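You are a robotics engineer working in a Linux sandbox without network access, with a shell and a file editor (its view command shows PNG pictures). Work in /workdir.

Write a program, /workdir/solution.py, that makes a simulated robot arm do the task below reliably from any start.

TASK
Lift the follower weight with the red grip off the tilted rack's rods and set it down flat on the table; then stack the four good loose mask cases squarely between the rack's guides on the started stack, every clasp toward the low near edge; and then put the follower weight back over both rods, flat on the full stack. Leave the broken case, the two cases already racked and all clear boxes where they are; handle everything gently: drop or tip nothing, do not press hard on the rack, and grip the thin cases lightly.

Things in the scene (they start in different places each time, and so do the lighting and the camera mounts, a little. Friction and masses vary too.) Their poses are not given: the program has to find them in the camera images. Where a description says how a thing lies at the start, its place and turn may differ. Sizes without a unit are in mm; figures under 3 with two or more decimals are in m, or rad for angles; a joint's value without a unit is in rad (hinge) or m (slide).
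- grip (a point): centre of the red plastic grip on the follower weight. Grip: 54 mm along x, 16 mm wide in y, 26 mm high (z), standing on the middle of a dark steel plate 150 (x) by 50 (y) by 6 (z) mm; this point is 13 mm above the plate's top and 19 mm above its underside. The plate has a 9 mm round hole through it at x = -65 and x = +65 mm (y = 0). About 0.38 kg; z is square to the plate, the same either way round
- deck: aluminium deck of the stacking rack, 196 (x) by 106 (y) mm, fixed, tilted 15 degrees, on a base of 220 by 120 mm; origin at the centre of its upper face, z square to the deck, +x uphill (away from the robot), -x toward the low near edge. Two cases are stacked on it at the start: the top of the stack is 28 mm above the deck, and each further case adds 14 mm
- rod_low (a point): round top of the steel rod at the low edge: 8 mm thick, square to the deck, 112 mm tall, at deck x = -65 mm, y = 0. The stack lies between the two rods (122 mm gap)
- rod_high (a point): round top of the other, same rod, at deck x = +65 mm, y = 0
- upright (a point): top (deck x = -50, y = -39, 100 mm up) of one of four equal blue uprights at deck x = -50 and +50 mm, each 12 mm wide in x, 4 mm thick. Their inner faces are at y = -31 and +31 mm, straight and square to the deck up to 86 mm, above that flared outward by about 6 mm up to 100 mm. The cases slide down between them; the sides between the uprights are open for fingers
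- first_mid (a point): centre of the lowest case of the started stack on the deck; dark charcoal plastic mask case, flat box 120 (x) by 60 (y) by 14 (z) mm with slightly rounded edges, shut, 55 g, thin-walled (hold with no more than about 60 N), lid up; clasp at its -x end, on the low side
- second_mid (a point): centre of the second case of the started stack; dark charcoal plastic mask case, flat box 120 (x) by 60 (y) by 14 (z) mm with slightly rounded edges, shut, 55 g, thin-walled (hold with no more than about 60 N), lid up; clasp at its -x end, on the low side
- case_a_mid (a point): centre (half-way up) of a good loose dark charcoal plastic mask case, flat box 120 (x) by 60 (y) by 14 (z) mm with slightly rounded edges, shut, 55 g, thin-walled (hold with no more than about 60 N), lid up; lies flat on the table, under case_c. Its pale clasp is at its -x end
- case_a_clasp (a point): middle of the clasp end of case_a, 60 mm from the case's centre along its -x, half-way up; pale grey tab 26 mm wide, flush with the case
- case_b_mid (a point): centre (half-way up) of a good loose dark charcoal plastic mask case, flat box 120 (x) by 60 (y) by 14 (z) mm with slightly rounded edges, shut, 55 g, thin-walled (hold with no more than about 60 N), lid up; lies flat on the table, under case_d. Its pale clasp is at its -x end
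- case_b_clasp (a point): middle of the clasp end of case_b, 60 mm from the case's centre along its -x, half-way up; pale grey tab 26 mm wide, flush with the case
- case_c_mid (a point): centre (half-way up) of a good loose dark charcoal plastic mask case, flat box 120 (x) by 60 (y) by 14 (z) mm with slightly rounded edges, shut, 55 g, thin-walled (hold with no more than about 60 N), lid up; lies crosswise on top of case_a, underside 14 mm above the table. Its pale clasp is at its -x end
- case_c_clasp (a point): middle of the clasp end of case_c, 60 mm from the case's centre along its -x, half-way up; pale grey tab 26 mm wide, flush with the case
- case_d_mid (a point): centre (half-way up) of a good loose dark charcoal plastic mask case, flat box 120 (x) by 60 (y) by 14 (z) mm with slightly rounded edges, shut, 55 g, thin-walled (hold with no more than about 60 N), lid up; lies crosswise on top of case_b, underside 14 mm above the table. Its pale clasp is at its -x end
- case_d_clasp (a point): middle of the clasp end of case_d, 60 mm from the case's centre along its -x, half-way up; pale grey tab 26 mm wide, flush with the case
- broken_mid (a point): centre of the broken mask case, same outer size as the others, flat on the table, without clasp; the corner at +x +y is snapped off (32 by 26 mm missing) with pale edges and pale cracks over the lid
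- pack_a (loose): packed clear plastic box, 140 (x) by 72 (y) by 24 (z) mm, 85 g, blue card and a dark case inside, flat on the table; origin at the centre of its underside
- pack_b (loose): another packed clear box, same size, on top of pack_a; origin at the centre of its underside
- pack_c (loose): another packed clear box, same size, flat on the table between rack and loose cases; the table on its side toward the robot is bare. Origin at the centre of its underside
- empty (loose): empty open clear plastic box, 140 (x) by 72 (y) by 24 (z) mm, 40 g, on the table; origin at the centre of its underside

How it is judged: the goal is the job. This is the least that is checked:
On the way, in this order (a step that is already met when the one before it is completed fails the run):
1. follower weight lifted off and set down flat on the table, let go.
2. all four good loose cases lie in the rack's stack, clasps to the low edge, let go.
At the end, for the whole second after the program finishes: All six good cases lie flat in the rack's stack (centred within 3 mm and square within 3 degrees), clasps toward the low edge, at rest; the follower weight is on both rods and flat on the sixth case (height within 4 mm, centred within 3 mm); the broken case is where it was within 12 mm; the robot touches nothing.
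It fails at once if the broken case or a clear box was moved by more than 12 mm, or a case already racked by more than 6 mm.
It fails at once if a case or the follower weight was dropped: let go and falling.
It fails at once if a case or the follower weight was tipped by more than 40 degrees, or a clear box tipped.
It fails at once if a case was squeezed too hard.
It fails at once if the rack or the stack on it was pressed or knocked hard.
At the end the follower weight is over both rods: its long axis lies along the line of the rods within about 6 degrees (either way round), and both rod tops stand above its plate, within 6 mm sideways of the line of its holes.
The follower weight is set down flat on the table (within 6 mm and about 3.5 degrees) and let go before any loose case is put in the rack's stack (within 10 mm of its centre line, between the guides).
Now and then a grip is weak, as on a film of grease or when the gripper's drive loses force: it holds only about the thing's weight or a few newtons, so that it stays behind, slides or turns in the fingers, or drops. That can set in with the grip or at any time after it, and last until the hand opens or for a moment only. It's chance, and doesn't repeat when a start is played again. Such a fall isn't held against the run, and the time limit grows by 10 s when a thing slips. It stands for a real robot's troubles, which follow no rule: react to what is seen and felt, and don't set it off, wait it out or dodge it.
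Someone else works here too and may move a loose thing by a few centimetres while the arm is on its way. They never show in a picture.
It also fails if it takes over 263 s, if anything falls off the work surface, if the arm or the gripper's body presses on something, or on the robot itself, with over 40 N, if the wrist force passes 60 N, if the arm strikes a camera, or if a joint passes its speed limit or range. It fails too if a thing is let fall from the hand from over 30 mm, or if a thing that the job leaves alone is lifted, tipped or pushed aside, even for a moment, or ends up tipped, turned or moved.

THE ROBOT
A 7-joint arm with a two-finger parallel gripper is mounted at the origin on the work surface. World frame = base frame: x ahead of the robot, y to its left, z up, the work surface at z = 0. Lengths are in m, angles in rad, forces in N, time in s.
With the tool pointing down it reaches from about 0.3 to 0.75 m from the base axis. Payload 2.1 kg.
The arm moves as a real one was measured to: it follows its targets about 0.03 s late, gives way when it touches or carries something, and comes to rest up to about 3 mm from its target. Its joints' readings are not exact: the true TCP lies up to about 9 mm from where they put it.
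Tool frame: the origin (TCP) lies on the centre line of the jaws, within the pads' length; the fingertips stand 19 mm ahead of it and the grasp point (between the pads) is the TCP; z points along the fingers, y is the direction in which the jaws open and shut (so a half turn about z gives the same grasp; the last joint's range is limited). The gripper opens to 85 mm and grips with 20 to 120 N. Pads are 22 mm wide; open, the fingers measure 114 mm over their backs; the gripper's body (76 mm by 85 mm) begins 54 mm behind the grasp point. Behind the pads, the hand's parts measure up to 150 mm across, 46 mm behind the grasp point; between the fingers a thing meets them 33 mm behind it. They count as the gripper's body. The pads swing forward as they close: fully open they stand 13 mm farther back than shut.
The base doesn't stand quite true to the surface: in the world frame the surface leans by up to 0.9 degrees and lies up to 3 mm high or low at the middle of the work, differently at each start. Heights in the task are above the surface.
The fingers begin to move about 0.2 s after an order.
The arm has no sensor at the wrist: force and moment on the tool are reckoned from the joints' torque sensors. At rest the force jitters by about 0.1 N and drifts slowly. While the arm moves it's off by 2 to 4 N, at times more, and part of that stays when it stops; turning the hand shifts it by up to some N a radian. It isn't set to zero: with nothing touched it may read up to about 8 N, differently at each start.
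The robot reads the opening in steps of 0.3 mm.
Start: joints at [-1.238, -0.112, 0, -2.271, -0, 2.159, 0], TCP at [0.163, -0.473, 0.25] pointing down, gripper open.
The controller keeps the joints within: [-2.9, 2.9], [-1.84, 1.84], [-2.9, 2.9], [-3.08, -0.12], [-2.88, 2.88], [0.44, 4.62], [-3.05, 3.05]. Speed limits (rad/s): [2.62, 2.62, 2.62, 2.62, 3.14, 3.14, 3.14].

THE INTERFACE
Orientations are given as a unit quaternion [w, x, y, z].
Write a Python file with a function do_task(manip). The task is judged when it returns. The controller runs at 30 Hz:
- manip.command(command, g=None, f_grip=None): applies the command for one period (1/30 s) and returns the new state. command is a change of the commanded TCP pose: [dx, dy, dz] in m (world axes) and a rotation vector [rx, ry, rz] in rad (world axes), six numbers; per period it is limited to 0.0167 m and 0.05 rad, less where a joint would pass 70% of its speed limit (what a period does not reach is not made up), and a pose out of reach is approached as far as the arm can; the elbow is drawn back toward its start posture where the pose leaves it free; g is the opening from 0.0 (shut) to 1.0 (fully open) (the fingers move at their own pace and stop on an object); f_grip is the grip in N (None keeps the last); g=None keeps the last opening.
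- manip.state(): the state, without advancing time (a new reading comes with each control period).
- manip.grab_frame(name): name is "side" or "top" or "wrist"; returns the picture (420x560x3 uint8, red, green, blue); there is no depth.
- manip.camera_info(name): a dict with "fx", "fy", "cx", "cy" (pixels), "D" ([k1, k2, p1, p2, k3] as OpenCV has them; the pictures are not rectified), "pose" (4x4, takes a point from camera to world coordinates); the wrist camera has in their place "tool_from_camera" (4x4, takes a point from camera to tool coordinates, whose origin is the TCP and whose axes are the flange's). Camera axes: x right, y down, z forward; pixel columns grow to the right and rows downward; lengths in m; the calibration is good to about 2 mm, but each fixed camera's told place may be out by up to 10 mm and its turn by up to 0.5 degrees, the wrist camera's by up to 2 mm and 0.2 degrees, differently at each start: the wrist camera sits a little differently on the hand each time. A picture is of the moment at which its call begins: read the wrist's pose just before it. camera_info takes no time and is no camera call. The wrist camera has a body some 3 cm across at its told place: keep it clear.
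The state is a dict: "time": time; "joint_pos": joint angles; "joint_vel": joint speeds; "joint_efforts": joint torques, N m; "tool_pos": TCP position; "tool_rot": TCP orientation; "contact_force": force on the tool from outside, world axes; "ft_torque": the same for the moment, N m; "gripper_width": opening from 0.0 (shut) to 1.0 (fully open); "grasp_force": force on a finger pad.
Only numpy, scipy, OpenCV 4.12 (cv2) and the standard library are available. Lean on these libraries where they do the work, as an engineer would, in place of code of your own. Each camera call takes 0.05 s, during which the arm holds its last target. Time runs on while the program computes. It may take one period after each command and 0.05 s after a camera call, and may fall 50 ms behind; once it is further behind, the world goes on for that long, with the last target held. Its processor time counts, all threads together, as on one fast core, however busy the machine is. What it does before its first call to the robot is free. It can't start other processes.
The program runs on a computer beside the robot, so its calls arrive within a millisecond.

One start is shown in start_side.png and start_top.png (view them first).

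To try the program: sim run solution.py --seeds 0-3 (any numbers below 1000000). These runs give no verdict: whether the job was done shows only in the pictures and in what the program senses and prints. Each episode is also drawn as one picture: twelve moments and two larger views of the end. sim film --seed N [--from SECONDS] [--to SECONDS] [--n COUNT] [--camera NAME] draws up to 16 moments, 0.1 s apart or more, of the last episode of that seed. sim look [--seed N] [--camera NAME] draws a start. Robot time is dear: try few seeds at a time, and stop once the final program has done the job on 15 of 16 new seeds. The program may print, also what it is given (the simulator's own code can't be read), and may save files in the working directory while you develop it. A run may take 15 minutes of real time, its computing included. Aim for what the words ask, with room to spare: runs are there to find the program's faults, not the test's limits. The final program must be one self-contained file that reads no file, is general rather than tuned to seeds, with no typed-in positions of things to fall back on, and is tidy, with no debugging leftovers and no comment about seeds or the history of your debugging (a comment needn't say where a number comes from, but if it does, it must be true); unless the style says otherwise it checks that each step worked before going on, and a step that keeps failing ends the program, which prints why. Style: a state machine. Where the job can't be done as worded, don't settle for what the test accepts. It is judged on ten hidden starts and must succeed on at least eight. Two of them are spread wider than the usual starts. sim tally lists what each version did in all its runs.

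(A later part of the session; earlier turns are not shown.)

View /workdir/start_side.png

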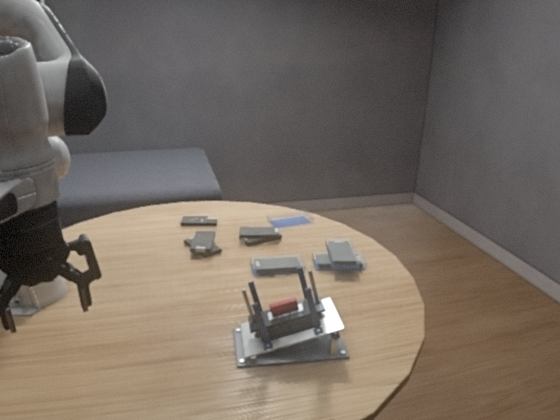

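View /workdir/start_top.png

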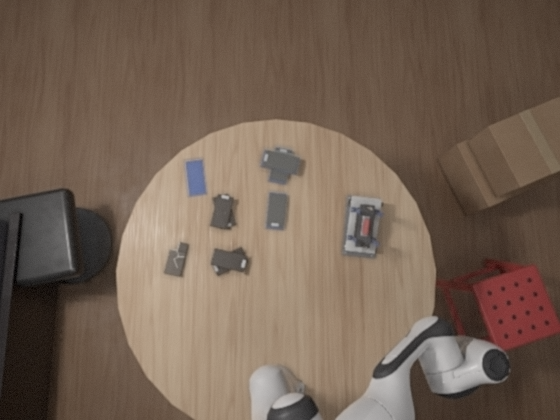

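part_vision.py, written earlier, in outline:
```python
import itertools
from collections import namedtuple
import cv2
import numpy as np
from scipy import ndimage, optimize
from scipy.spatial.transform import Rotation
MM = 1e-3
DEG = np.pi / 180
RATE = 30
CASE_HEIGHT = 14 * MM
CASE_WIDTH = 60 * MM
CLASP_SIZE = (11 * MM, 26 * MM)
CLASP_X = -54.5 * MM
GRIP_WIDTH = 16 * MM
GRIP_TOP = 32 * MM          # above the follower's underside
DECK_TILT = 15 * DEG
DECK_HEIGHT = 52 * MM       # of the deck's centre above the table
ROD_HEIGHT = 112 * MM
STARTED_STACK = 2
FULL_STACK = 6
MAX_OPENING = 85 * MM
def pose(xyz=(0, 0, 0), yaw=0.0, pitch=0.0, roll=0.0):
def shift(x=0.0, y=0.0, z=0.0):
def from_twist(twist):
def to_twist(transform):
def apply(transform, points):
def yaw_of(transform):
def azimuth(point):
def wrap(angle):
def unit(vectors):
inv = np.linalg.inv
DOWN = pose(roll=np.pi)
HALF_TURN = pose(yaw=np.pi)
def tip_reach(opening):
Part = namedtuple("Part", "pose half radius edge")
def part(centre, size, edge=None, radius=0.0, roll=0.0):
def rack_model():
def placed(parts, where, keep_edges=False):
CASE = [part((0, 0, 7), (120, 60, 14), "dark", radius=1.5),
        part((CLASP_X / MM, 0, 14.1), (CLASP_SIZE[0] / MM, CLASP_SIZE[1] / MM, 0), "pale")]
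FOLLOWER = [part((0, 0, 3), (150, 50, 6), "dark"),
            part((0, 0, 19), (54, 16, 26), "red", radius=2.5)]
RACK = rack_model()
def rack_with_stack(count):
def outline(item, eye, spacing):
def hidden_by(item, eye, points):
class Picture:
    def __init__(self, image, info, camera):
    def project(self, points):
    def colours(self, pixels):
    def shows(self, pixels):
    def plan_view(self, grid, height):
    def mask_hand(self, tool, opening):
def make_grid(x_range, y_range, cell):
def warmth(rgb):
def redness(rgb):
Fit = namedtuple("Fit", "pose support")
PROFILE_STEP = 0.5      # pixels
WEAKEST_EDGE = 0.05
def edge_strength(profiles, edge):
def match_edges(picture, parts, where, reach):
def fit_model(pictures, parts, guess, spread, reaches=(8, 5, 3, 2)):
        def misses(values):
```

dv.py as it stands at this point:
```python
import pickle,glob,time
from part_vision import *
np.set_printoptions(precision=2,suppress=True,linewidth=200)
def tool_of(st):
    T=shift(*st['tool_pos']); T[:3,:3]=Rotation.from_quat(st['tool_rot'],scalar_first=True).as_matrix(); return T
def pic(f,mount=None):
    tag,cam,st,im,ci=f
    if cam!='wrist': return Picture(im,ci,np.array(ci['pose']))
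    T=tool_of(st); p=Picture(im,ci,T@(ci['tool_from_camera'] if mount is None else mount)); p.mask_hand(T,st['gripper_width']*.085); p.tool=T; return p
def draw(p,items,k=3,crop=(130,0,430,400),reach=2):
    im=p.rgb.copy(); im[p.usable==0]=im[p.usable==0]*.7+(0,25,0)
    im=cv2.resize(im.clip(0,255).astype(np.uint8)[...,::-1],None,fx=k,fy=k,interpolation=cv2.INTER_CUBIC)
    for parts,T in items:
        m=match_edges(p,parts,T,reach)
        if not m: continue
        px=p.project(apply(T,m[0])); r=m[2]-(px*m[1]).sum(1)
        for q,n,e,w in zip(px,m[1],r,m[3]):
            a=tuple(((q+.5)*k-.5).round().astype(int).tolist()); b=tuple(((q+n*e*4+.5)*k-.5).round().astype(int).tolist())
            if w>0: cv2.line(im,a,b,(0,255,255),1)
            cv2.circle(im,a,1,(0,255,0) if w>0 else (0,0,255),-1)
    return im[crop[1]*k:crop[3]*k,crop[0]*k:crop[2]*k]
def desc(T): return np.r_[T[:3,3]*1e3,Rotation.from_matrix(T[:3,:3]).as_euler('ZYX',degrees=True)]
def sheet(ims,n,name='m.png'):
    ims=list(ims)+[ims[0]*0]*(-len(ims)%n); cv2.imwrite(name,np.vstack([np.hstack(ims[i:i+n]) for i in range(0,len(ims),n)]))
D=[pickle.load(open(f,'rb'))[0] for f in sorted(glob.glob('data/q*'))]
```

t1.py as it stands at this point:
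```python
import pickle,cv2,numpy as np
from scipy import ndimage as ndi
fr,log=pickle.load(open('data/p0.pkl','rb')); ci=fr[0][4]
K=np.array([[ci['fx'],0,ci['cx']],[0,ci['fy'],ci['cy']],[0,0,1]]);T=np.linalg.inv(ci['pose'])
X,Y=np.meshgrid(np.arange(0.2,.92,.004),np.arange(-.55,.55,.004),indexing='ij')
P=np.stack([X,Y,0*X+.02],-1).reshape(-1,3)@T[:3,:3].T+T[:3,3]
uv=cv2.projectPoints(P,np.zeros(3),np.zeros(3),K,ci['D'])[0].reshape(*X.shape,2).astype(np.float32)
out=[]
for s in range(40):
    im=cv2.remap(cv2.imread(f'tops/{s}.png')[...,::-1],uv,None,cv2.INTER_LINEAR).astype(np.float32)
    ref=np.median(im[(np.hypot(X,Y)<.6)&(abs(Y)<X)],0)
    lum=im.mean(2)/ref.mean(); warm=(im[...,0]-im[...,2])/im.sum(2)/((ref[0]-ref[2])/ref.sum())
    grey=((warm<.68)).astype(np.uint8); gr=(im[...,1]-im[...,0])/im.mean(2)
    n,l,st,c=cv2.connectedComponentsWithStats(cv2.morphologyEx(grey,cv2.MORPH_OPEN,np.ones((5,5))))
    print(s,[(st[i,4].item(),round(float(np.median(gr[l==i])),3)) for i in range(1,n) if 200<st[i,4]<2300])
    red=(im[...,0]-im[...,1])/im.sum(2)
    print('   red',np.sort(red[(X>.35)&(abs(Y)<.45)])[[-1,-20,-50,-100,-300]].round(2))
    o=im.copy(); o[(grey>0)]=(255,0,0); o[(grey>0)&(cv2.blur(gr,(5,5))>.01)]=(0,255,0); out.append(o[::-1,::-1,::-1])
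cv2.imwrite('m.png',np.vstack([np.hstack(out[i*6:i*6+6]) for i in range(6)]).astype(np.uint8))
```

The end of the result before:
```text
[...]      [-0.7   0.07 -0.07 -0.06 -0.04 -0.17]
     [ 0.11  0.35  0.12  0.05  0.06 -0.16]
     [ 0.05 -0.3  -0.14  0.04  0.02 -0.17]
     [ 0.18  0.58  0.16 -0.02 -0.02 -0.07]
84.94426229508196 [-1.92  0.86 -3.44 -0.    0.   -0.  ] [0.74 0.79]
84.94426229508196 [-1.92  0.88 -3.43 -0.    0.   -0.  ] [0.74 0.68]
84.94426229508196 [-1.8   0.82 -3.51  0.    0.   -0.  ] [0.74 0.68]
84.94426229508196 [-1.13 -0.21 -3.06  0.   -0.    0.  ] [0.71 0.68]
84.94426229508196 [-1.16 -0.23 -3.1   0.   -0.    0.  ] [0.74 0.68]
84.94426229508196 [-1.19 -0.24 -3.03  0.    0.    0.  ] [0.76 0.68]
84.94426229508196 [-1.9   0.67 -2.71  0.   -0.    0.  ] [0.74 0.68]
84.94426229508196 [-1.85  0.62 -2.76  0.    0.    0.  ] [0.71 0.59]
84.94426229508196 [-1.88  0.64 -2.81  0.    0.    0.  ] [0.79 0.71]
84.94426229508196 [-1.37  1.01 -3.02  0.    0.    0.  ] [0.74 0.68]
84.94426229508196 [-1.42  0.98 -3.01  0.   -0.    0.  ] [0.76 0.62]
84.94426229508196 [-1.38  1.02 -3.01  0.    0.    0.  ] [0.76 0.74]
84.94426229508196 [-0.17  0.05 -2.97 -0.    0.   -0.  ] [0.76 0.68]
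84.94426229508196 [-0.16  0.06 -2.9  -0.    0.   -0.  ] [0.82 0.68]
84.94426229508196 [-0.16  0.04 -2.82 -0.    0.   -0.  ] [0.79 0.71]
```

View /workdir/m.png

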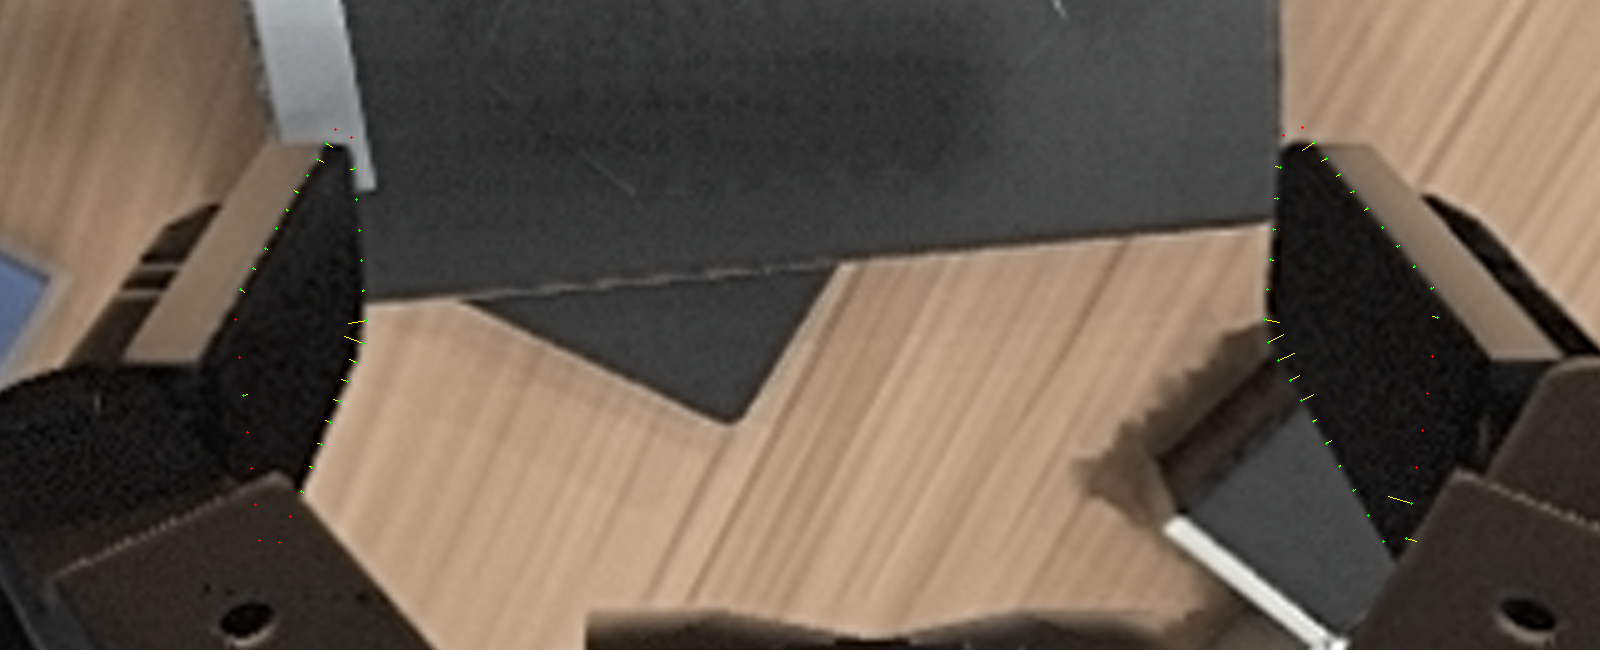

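```bash
cd /workdir; cat > part_detect.py <<'E'

# --------------------------------------------------------------- detection

def patch(picture, where, x_range, y_range):
    """Colours of the usable pixels on a rectangle (in mm) in a pose's xy plane."""
    grid = make_grid(x_range, y_range, 1.5) * MM
    pixels = picture.project(apply(where, np.dstack([grid, np.zeros(grid.shape[:2])])))
    return picture.colours(pixels)[picture.shows(pixels)]


def share(flags):
    return flags.mean() if len(flags) else 0.0


def grid_around(centre, half, cell):
    return make_grid((centre[0] - half, centre[0] + half), (centre[1] - half, centre[1] + half), cell)


def rectangles(mask, grid):
    """Centre, long side's direction, length, width and fill of each blob in a plan view."""
    cell = grid[1, 0, 0] - grid[0, 0, 0]
    for contour in cv2.findContours(mask.astype(np.uint8), cv2.RETR_LIST, cv2.CHAIN_APPROX_SIMPLE)[0]:
        area = cv2.contourArea(contour, oriented=True)
        if area > -30:      # a speck, or a hole in a blob
            continue
        centre, size, angle = cv2.minAreaRect(np.ascontiguousarray(contour[..., ::-1]))
        direction = angle * DEG + (np.pi / 2 if size[1] > size[0] else 0)
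        yield (grid[0, 0] + np.array(centre) * cell, direction, (max(size) + 0.5) * cell,
               (min(size) + 0.5) * cell, -area / (size[0] * size[1]))


def along_ray(picture, point, height):
    """The point at another height that looks the same in the picture."""
    eye = picture.camera[:3, 3]
    return eye + (point - eye) * (height - eye[2]) / (point[2] - eye[2])


def find_clasps(picture, centre, radius, height):
    """Pale, clasp-sized rectangles, as (point, direction of the long side)."""
    grid = grid_around(centre, radius, MM)
    rgb, usable = picture.plan_view(grid, height)
    pale = cv2.GaussianBlur(rgb[..., 2] - 1.5 * np.abs(rgb[..., 0] - rgb[..., 2]), (0, 0), 0.8) * usable
    found = []
    for level in range(50, 245, 10):
        mask = cv2.morphologyEx((pale > level).astype(np.uint8), cv2.MORPH_OPEN, np.ones((3, 3)))
        for middle, direction, length, width, fill in rectangles(mask, grid):
            misfit = abs(length - CLASP_SIZE[1]) + abs(width - CLASP_SIZE[0])
            if misfit < 8 * MM and fill > 0.72:
                found.append((misfit / (25 * MM) - fill, middle, direction))
    clasps = []
    for _, middle, direction in sorted(found, key=lambda entry: entry[0]):
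        if all(np.linalg.norm(middle - other[:2]) > 8 * MM for other, _ in clasps):
            clasps.append((np.r_[middle, height], direction))
    return clasps


def is_bare_lid(picture, case):
    """Whether a case's lid is plain grey: not wood, not cracked and not packed on a blue card."""
    lid = case @ shift(z=CASE_HEIGHT)
    middle = patch(picture, lid, (-40, 50), (-22, 22))
    beyond_clasp = patch(picture, lid, (-75, -58), (-28, 28))
    return share(warmth(middle) < 0.06) > 0.85 and share(warmth(beyond_clasp) < -0.06) < 0.05


def find_cases(picture, centre, radius, table):
    """Good loose cases whose clasp shows near centre, the highest first."""
    cases = []
    for clasp, direction in find_clasps(picture, centre, radius, table + 1.5 * CASE_HEIGHT):
        fits = []
        for yaw, layers in itertools.product((direction - np.pi / 2, direction + np.pi / 2), (1, 2)):
            point = along_ray(picture, clasp, table + layers * CASE_HEIGHT)
            guess = pose(point, yaw) @ shift(-CLASP_X, 0, -CASE_HEIGHT)
            if is_bare_lid(picture, guess):
                fits.append(fit_model([picture], CASE, guess, (6, 6, 10, 0.3, 0.3, 5), (8, 5, 3, 2)))
        best = max(fits, key=lambda fit: fit.support.sum(), default=None)
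        if best and best.support[0] > 0.3 and best.support[1] > 0.3:
            cases.append(best)
    return sorted(cases, key=lambda fit: -fit.pose[2, 3])

E
cat part_vision.py part_detect.py > lib.py; sed -i 's/from part_vision/from lib/' dv.py
cat > t4.py <<'E'
from dv import *
ims=[]
for d in D:
  for f in d[7:]:
    p=pic(f); c=p.tool[:3,3]; t=time.time()
    cl=find_clasps(p,c,.3,.021); t1=time.time()-t
    F=find_cases(p,c,.3,0); print(f[0],len(cl),'%.2f %.2f'%(t1,time.time()-t))
    for x in F: print('     ',desc(x.pose),x.support)
    im=draw(p,[(CASE,x.pose) for x in F],k=1,crop=(0,0,560,360)).copy()
    for q,_ in cl: cv2.circle(im,tuple(p.project(q).astype(int).tolist()),4,(255,0,0),-1)
    ims.append(im)
sheet(ims,4)
E
python3 t4.py
```

View /workdir/m.png

```text
mid 6 0.10 0.47
      [426.9  201.56  12.06 103.69   0.06  -0.01] [0.62 1.  ]
      [428.48 195.42  11.07 103.73  -0.01   0.  ] [0.58 0.65]
      [644.67 244.15   2.18 -36.15  -0.03   0.05] [0.8  0.98]
pile0 4 0.06 0.35
      [639.3  232.33  16.94 -36.53  -0.05   0.03] [0.6 1. ]
      [ 642.83  225.01    3.81 -110.06    0.06    0.02] [0.54 1.  ]
pile0b 2 0.06 0.35
      [639.65 233.38  17.54 -36.33  -0.11  -0.03] [0.6 0.9]
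      [ 643.38  226.56    3.45 -110.02   -0.02    0.07] [0.53 1.  ]
pile1 3 0.05 0.18
      [428.52 199.11  13.72 103.85   0.    -0.03] [0.59 1.  ]
pile1b 2 0.04 0.17
      [429.42 200.3   12.75 103.94  -0.17   0.03] [0.9  0.85]
pile2 3 0.05 0.29
      [648.62 227.98   4.51 -36.75  -0.01   0.04] [0.55 0.85]
      [ 645.89  223.13    2.6  -109.7    -0.03   -0.06] [0.56 0.96]
pile2b 2 0.04 0.17
      [648.9  228.39   7.34 -36.97   0.     0.02] [0.72 0.85]
mid 5 0.05 0.25
      [ 556.73  270.67   12.89 -165.17   -0.05   -0.03] [0.55 0.98]
pile0 3 0.04 0.34
      [ 555.96  265.53   16.44 -165.32   -0.04   -0.  ] [0.71 1.  ]
      [ 430.91  322.19   16.15 -144.01   -0.02    0.03] [0.54 0.79]
      [428.27 330.71   2.05 137.23  -0.03  -0.03] [0.64 1.  ]
pile0b 4 0.05 0.36
      [ 555.86  266.28   17.42 -165.05    0.07   -0.02] [0.85 1.  ]
      [ 428.42  334.82    4.07 -143.92   -0.04   -0.  ] [0.52 0.92]
      [427.83 331.34   3.01 137.42  -0.04  -0.08] [0.38 1.  ]
pile1 2 0.05 0.28
      [801.33  47.48  26.45 174.38  -0.01   0.  ] [0.5  0.85]
      [822.2   61.41   7.91 -95.34   0.01   0.02] [0.33 0.85]
pile1b 2 0.04 0.27
      [823.79  66.38  12.62 -95.34   0.05   0.03] [0.46 0.83]
pile2 3 0.05 0.27
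      [ 432.94  329.32   12.37 -144.11    0.03   -0.08] [0.57 0.98]
pile2b 2 0.04 0.09
mid 3 0.05 0.27
      [469.5  133.43  13.3  112.99  -0.04   0.03] [0.83 1.  ]
      [601.56 -15.33   5.43 -23.61   0.01  -0.  ] [0.52 1.  ]
pile0 2 0.04 0.30
      [475.85 346.97  15.57  12.37  -0.    -0.  ] [0.92 1.  ]
      [477.15 347.93   2.18 -75.1   -0.02   0.01] [0.61 1.  ]
pile0b 2 0.04 0.28
      [475.51 347.21  16.8   12.42   0.05  -0.08] [0.94 0.67]
      [477.02 348.38   3.2  -75.14  -0.02  -0.01] [0.57 1.  ]
pile1 4 0.05 0.42
      [470.98 131.69  16.56 113.15  -0.    -0.02] [0.78 1.  ]
      [475.79 357.38   6.08  12.06   0.07   0.06] [0.85 0.85]
      [476.74 353.12  -0.68 -74.94  -0.02  -0.06] [0.47 0.98]
pile1b 3 0.04 0.19
      [471.47 132.01  16.49 113.4   -0.14   0.01] [0.74 0.85]
pile2 4 0.05 0.37
      [468.52 130.07  17.53 113.22  -0.03   0.02] [0.83 0.9 ]
      [473.59 349.77  14.26  11.92  -0.    -0.17] [0.75 0.98]
      [475.03 351.15   0.32 -75.33  -0.06  -0.03] [0.56 1.  ]
pile2b 0 0.04 0.08
mid 4 0.04 0.17
      [583.29 169.36  13.04 124.5   -0.02   0.05] [0.57 1.  ]
pile0 7 0.05 0.38
      [581.96 166.47  18.27 124.38   0.06  -0.  ] [0.65 1.  ]
      [ 473.31  377.59   15.69 -152.96   -0.09    0.02] [0.76 0.98]
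      [474.51 375.57   0.8   94.68   0.06  -0.02] [0.34 1.  ]
pile0b 7 0.06 0.32
      [585.97 168.36  12.24 125.1   -0.01   0.02] [0.63 0.81]
      [474.39 375.06   4.35  95.15   0.03   0.01] [0.66 1.  ]
pile1 3 0.04 0.23
      [466.97 371.63   7.19  86.08   0.03  -0.02] [0.32 0.62]
pile1b 4 0.04 0.10
pile2 6 0.05 0.43
      [582.96 176.68   7.22 124.47   0.05  -0.  ] [0.63 0.96]
      [741.54  66.78  -0.39 159.81  -0.02  -0.02] [0.38 1.  ]
pile2b 3 0.05 0.11
```

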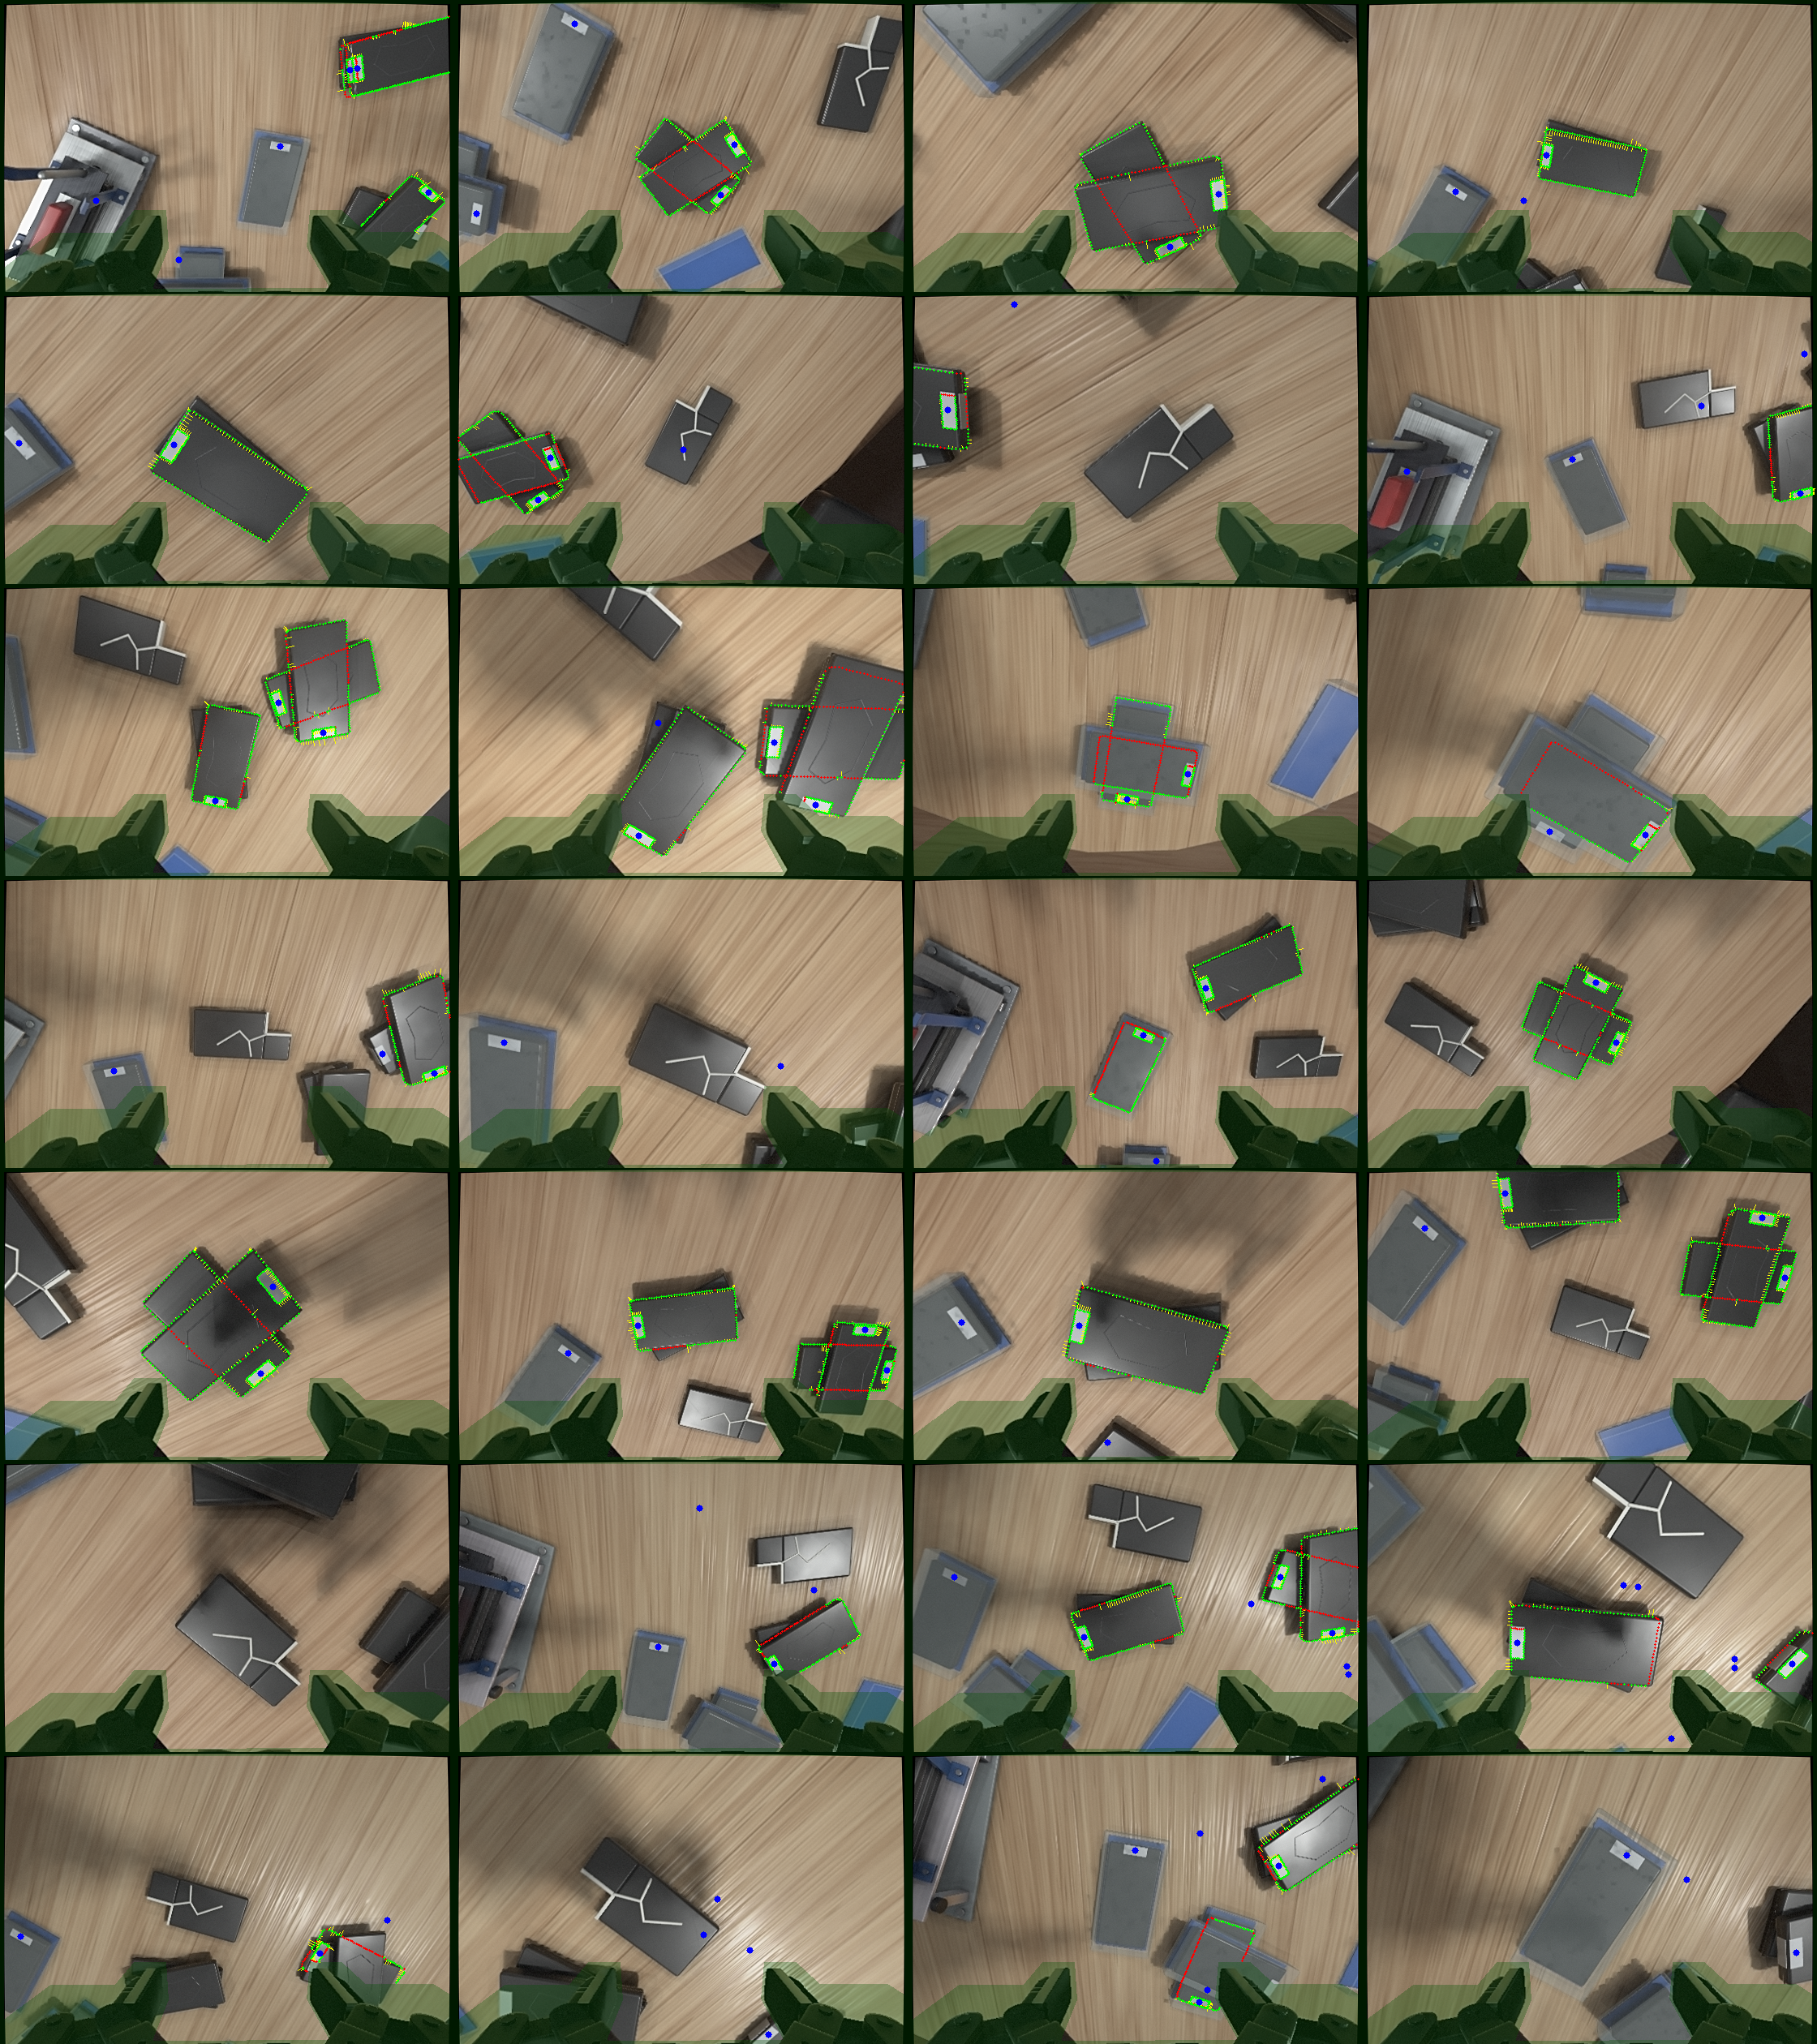

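```bash
cd /workdir; cat > t5.py <<'E'
from dv import *
import lib
lib.is_bare_lid=lambda p,c: share(warmth(patch(p,c@shift(z=.014),(-40,50),(-22,22)))<.06)>.85
rows=[];ims=[]
for di,d in enumerate(D+[pickle.load(open('data/p0.pkl','rb'))[0][-11:-2]]):
  for f in d[7:]:
    p=pic(f); c=p.tool[:3,3]
    for x in lib.find_cases(p,c,.3,0):
        lid=x.pose@shift(z=.014)
        L=patch(p,lid,(-40,50),(-22,22)); C=patch(p,lid,(-57,-51),(-10,10)); A=patch(p,lid,(-74,74),(-42,42))
        l=np.median(L,0); cc=np.median(C,0)
        near=np.median(np.vstack([patch(p,lid,(-46,-40),(-22,22)),patch(p,lid,(-56,-46),(16,25)),patch(p,lid,(-56,-46),(-25,-16))]),0)
        tint=lambda a:(a[1]-a[0])/a.mean()
        w=warmth(A)
        rows.append(np.r_[di,x.pose[:2,3]*1e3,x.support,100*tint(L.mean(0)),100*tint(C.mean(0)),100*(tint(L.mean(0))-tint(C.mean(0))),cc.mean()/near.mean(),100*(np.percentile(w,2)-np.median(warmth(L))),100*np.mean(w<np.median(warmth(L))-.03)])
rows=np.array(rows); print(rows[np.argsort(rows[:,7])])
E
python3 t5.py
```

```text
[[  1.   555.96 265.53   0.71   1.    -0.75   1.75  -2.5    2.54  -0.69   0.  ]
 [  4.   484.67 100.64   0.49   0.65   0.7    2.6   -1.91   2.86  -0.91   0.  ]
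 [  1.   428.27 330.71   0.64   1.     0.18   2.03  -1.85   2.06  -0.51   0.  ]
 [  1.   555.86 266.28   0.85   1.     0.23   2.01  -1.78   2.45  -0.55   0.  ]
 [  2.   468.52 130.07   0.83   0.9    0.72   2.45  -1.73   3.02  -0.91   0.  ]
 [  0.   429.42 200.3    0.9    0.85   1.37   3.08  -1.72   2.68  -0.9    0.  ]
 [  0.   648.9  228.39   0.72   0.85   1.36   3.05  -1.69   2.98  -1.12   0.  ]
 [  0.   639.65 233.38   0.6    0.9    1.34   3.01  -1.67   2.67  -1.02   0.  ]
 [  3.   585.97 168.36   0.63   0.81   0.99   2.66  -1.67   3.    -0.87   0.  ]
 [  2.   473.59 349.77   0.75   0.98   0.77   2.41  -1.65   2.94  -0.87   0.  ]
 [  2.   475.51 347.21   0.94   0.67   0.77   2.42  -1.64   2.29  -0.8    0.  ]
 [  2.   477.02 348.38   0.57   1.     0.68   2.31  -1.64   2.9   -0.75   0.  ]
 [  0.   428.52 199.11   0.59   1.     1.33   2.93  -1.6    2.76  -0.78   0.  ]
 [  0.   426.9  201.56   0.62   1.     1.3    2.9   -1.6    3.01  -0.87   0.  ]
 [  2.   471.47 132.01   0.74   0.85   0.72   2.32  -1.6    2.01  -0.68   0.  ]
 [  0.   645.89 223.13   0.56   0.96   1.26   2.84  -1.57   3.47  -0.87   0.  ]
 [  0.   643.38 226.56   0.53   1.     1.3    2.86  -1.56   2.33  -0.61   0.  ]
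 [  2.   475.85 346.97   0.92   1.     0.76   2.32  -1.56   2.51  -0.69   0.  ]
 [  3.   474.39 375.06   0.66   1.     0.76   2.31  -1.55   2.02  -0.97   0.  ]
 [  2.   469.5  133.43   0.83   1.     0.72   2.26  -1.54   2.46  -0.69   0.  ]
 [  0.   639.3  232.33   0.6    1.     1.35   2.88  -1.53   2.38  -0.83   0.  ]
 [  2.   475.03 351.15   0.56   1.     0.61   2.14  -1.53   3.45  -0.68   0.  ]
 [  2.   477.15 347.93   0.61   1.     0.65   2.17  -1.53   2.57  -0.59   0.  ]
 [  3.   581.96 166.47   0.65   1.     1.02   2.53  -1.51   3.    -0.67   0.  ]
 [  0.   644.67 244.15   0.8    0.98   1.36   2.88  -1.51   3.06  -0.98   0.  ]
 [  2.   470.98 131.69   0.78   1.     0.76   2.27  -1.51   2.31  -0.68   0.  ]
 [  2.   475.79 357.38   0.85   0.85   0.73   2.24  -1.51   2.94  -0.93   0.  ]
 [  0.   648.62 227.98   0.55   0.85   1.37   2.87  -1.5    2.91  -0.88   0.  ]
 [  3.   583.29 169.36   0.57   1.     0.98   2.48  -1.5    2.37  -0.73   0.  ]
 [  0.   642.83 225.01   0.54   1.     1.33   2.75  -1.43   2.68  -0.61   0.  ]
 [  2.   476.74 353.12   0.47   0.98   0.68   2.06  -1.38   3.53  -0.71   0.  ]
 [  3.   473.31 377.59   0.76   0.98   0.97   2.29  -1.32   1.95  -0.63   0.  ]
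 [  3.   474.51 375.57   0.34   1.     0.91   2.08  -1.17   1.44  -0.61   0.  ]
 [  3.   582.96 176.68   0.63   0.96   0.96   2.01  -1.05   1.26  -0.51   0.  ]
 [  1.   556.73 270.67   0.55   0.98   0.63   1.66  -1.03   2.17  -0.68   0.  ]
 [  1.   432.94 329.32   0.57   0.98   0.68   1.71  -1.02   1.84  -0.49   0.  ]
 [  1.   427.83 331.34   0.38   1.     0.51   1.37  -0.86   1.96  -0.48   0.  ]
 [  1.   428.42 334.82   0.52   0.92   0.64   1.35  -0.71   1.75  -0.42   0.  ]
 [  3.   466.97 371.63   0.32   0.62   0.96   1.56  -0.6    3.34  -0.4    0.  ]
 [  1.   430.91 322.19   0.54   0.79   0.34   0.82  -0.48   1.46  -0.28   0.  ]
 [  0.   588.28  57.32   0.42   0.81   4.28   3.8    0.48   1.68  -6.02   4.56]
 [  0.   428.48 195.42   0.58   0.65   1.32   0.74   0.58   2.7   -0.82   0.  ]
 [  1.   612.63  -5.64   0.39   1.     3.51   2.81   0.7    1.77  -4.87   3.73]
 [  2.   601.56 -15.33   0.52   1.     3.99   3.13   0.86   1.7   -3.28   2.36]
 [  1.   616.79 -10.58   0.38   1.     3.83   2.95   0.88   1.77  -6.23  11.49]
 [  1.   822.2   61.41   0.33   0.85   4.47   3.07   1.4    1.83  -5.5    6.11]
 [  1.   616.98 -10.01   0.43   0.98   5.04   3.45   1.59   1.73  -7.62   9.62]
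 [  0.   587.17  53.71   0.48   1.     5.4    3.74   1.67   1.78  -5.69   6.28]
 [  1.   823.79  66.38   0.46   0.83   4.96   3.25   1.72   1.8   -4.44   3.01]
 [  3.   642.98 -44.04   0.5    0.79   5.16   3.42   1.74   1.9   -8.22   5.13]
 [  2.   594.93  -8.9    0.64   0.85   4.95   3.16   1.79   1.79  -5.9    5.79]
 [  2.   601.89 -15.76   0.3    1.     5.15   3.29   1.86   1.83  -7.75   9.04]
 [  3.   642.71 -42.88   0.54   1.     5.35   3.46   1.89   1.84  -6.38   3.43]
 [  3.   643.37 -43.59   0.54   0.65   5.56   3.65   1.91   1.8   -5.9    2.59]
 [  0.   591.92  50.43   0.5    1.     5.6    3.68   1.91   1.89  -9.16   5.14]
 [  3.   643.17 -44.42   0.35   1.     6.34   4.42   1.92   1.47  -5.06   6.79]
 [  1.   801.33  47.48   0.5    0.85   4.83   2.76   2.06   1.47  -6.22   6.6 ]
 [  3.   741.54  66.78   0.38   1.     5.8    3.33   2.46   1.87  -7.65  10.69]]
```

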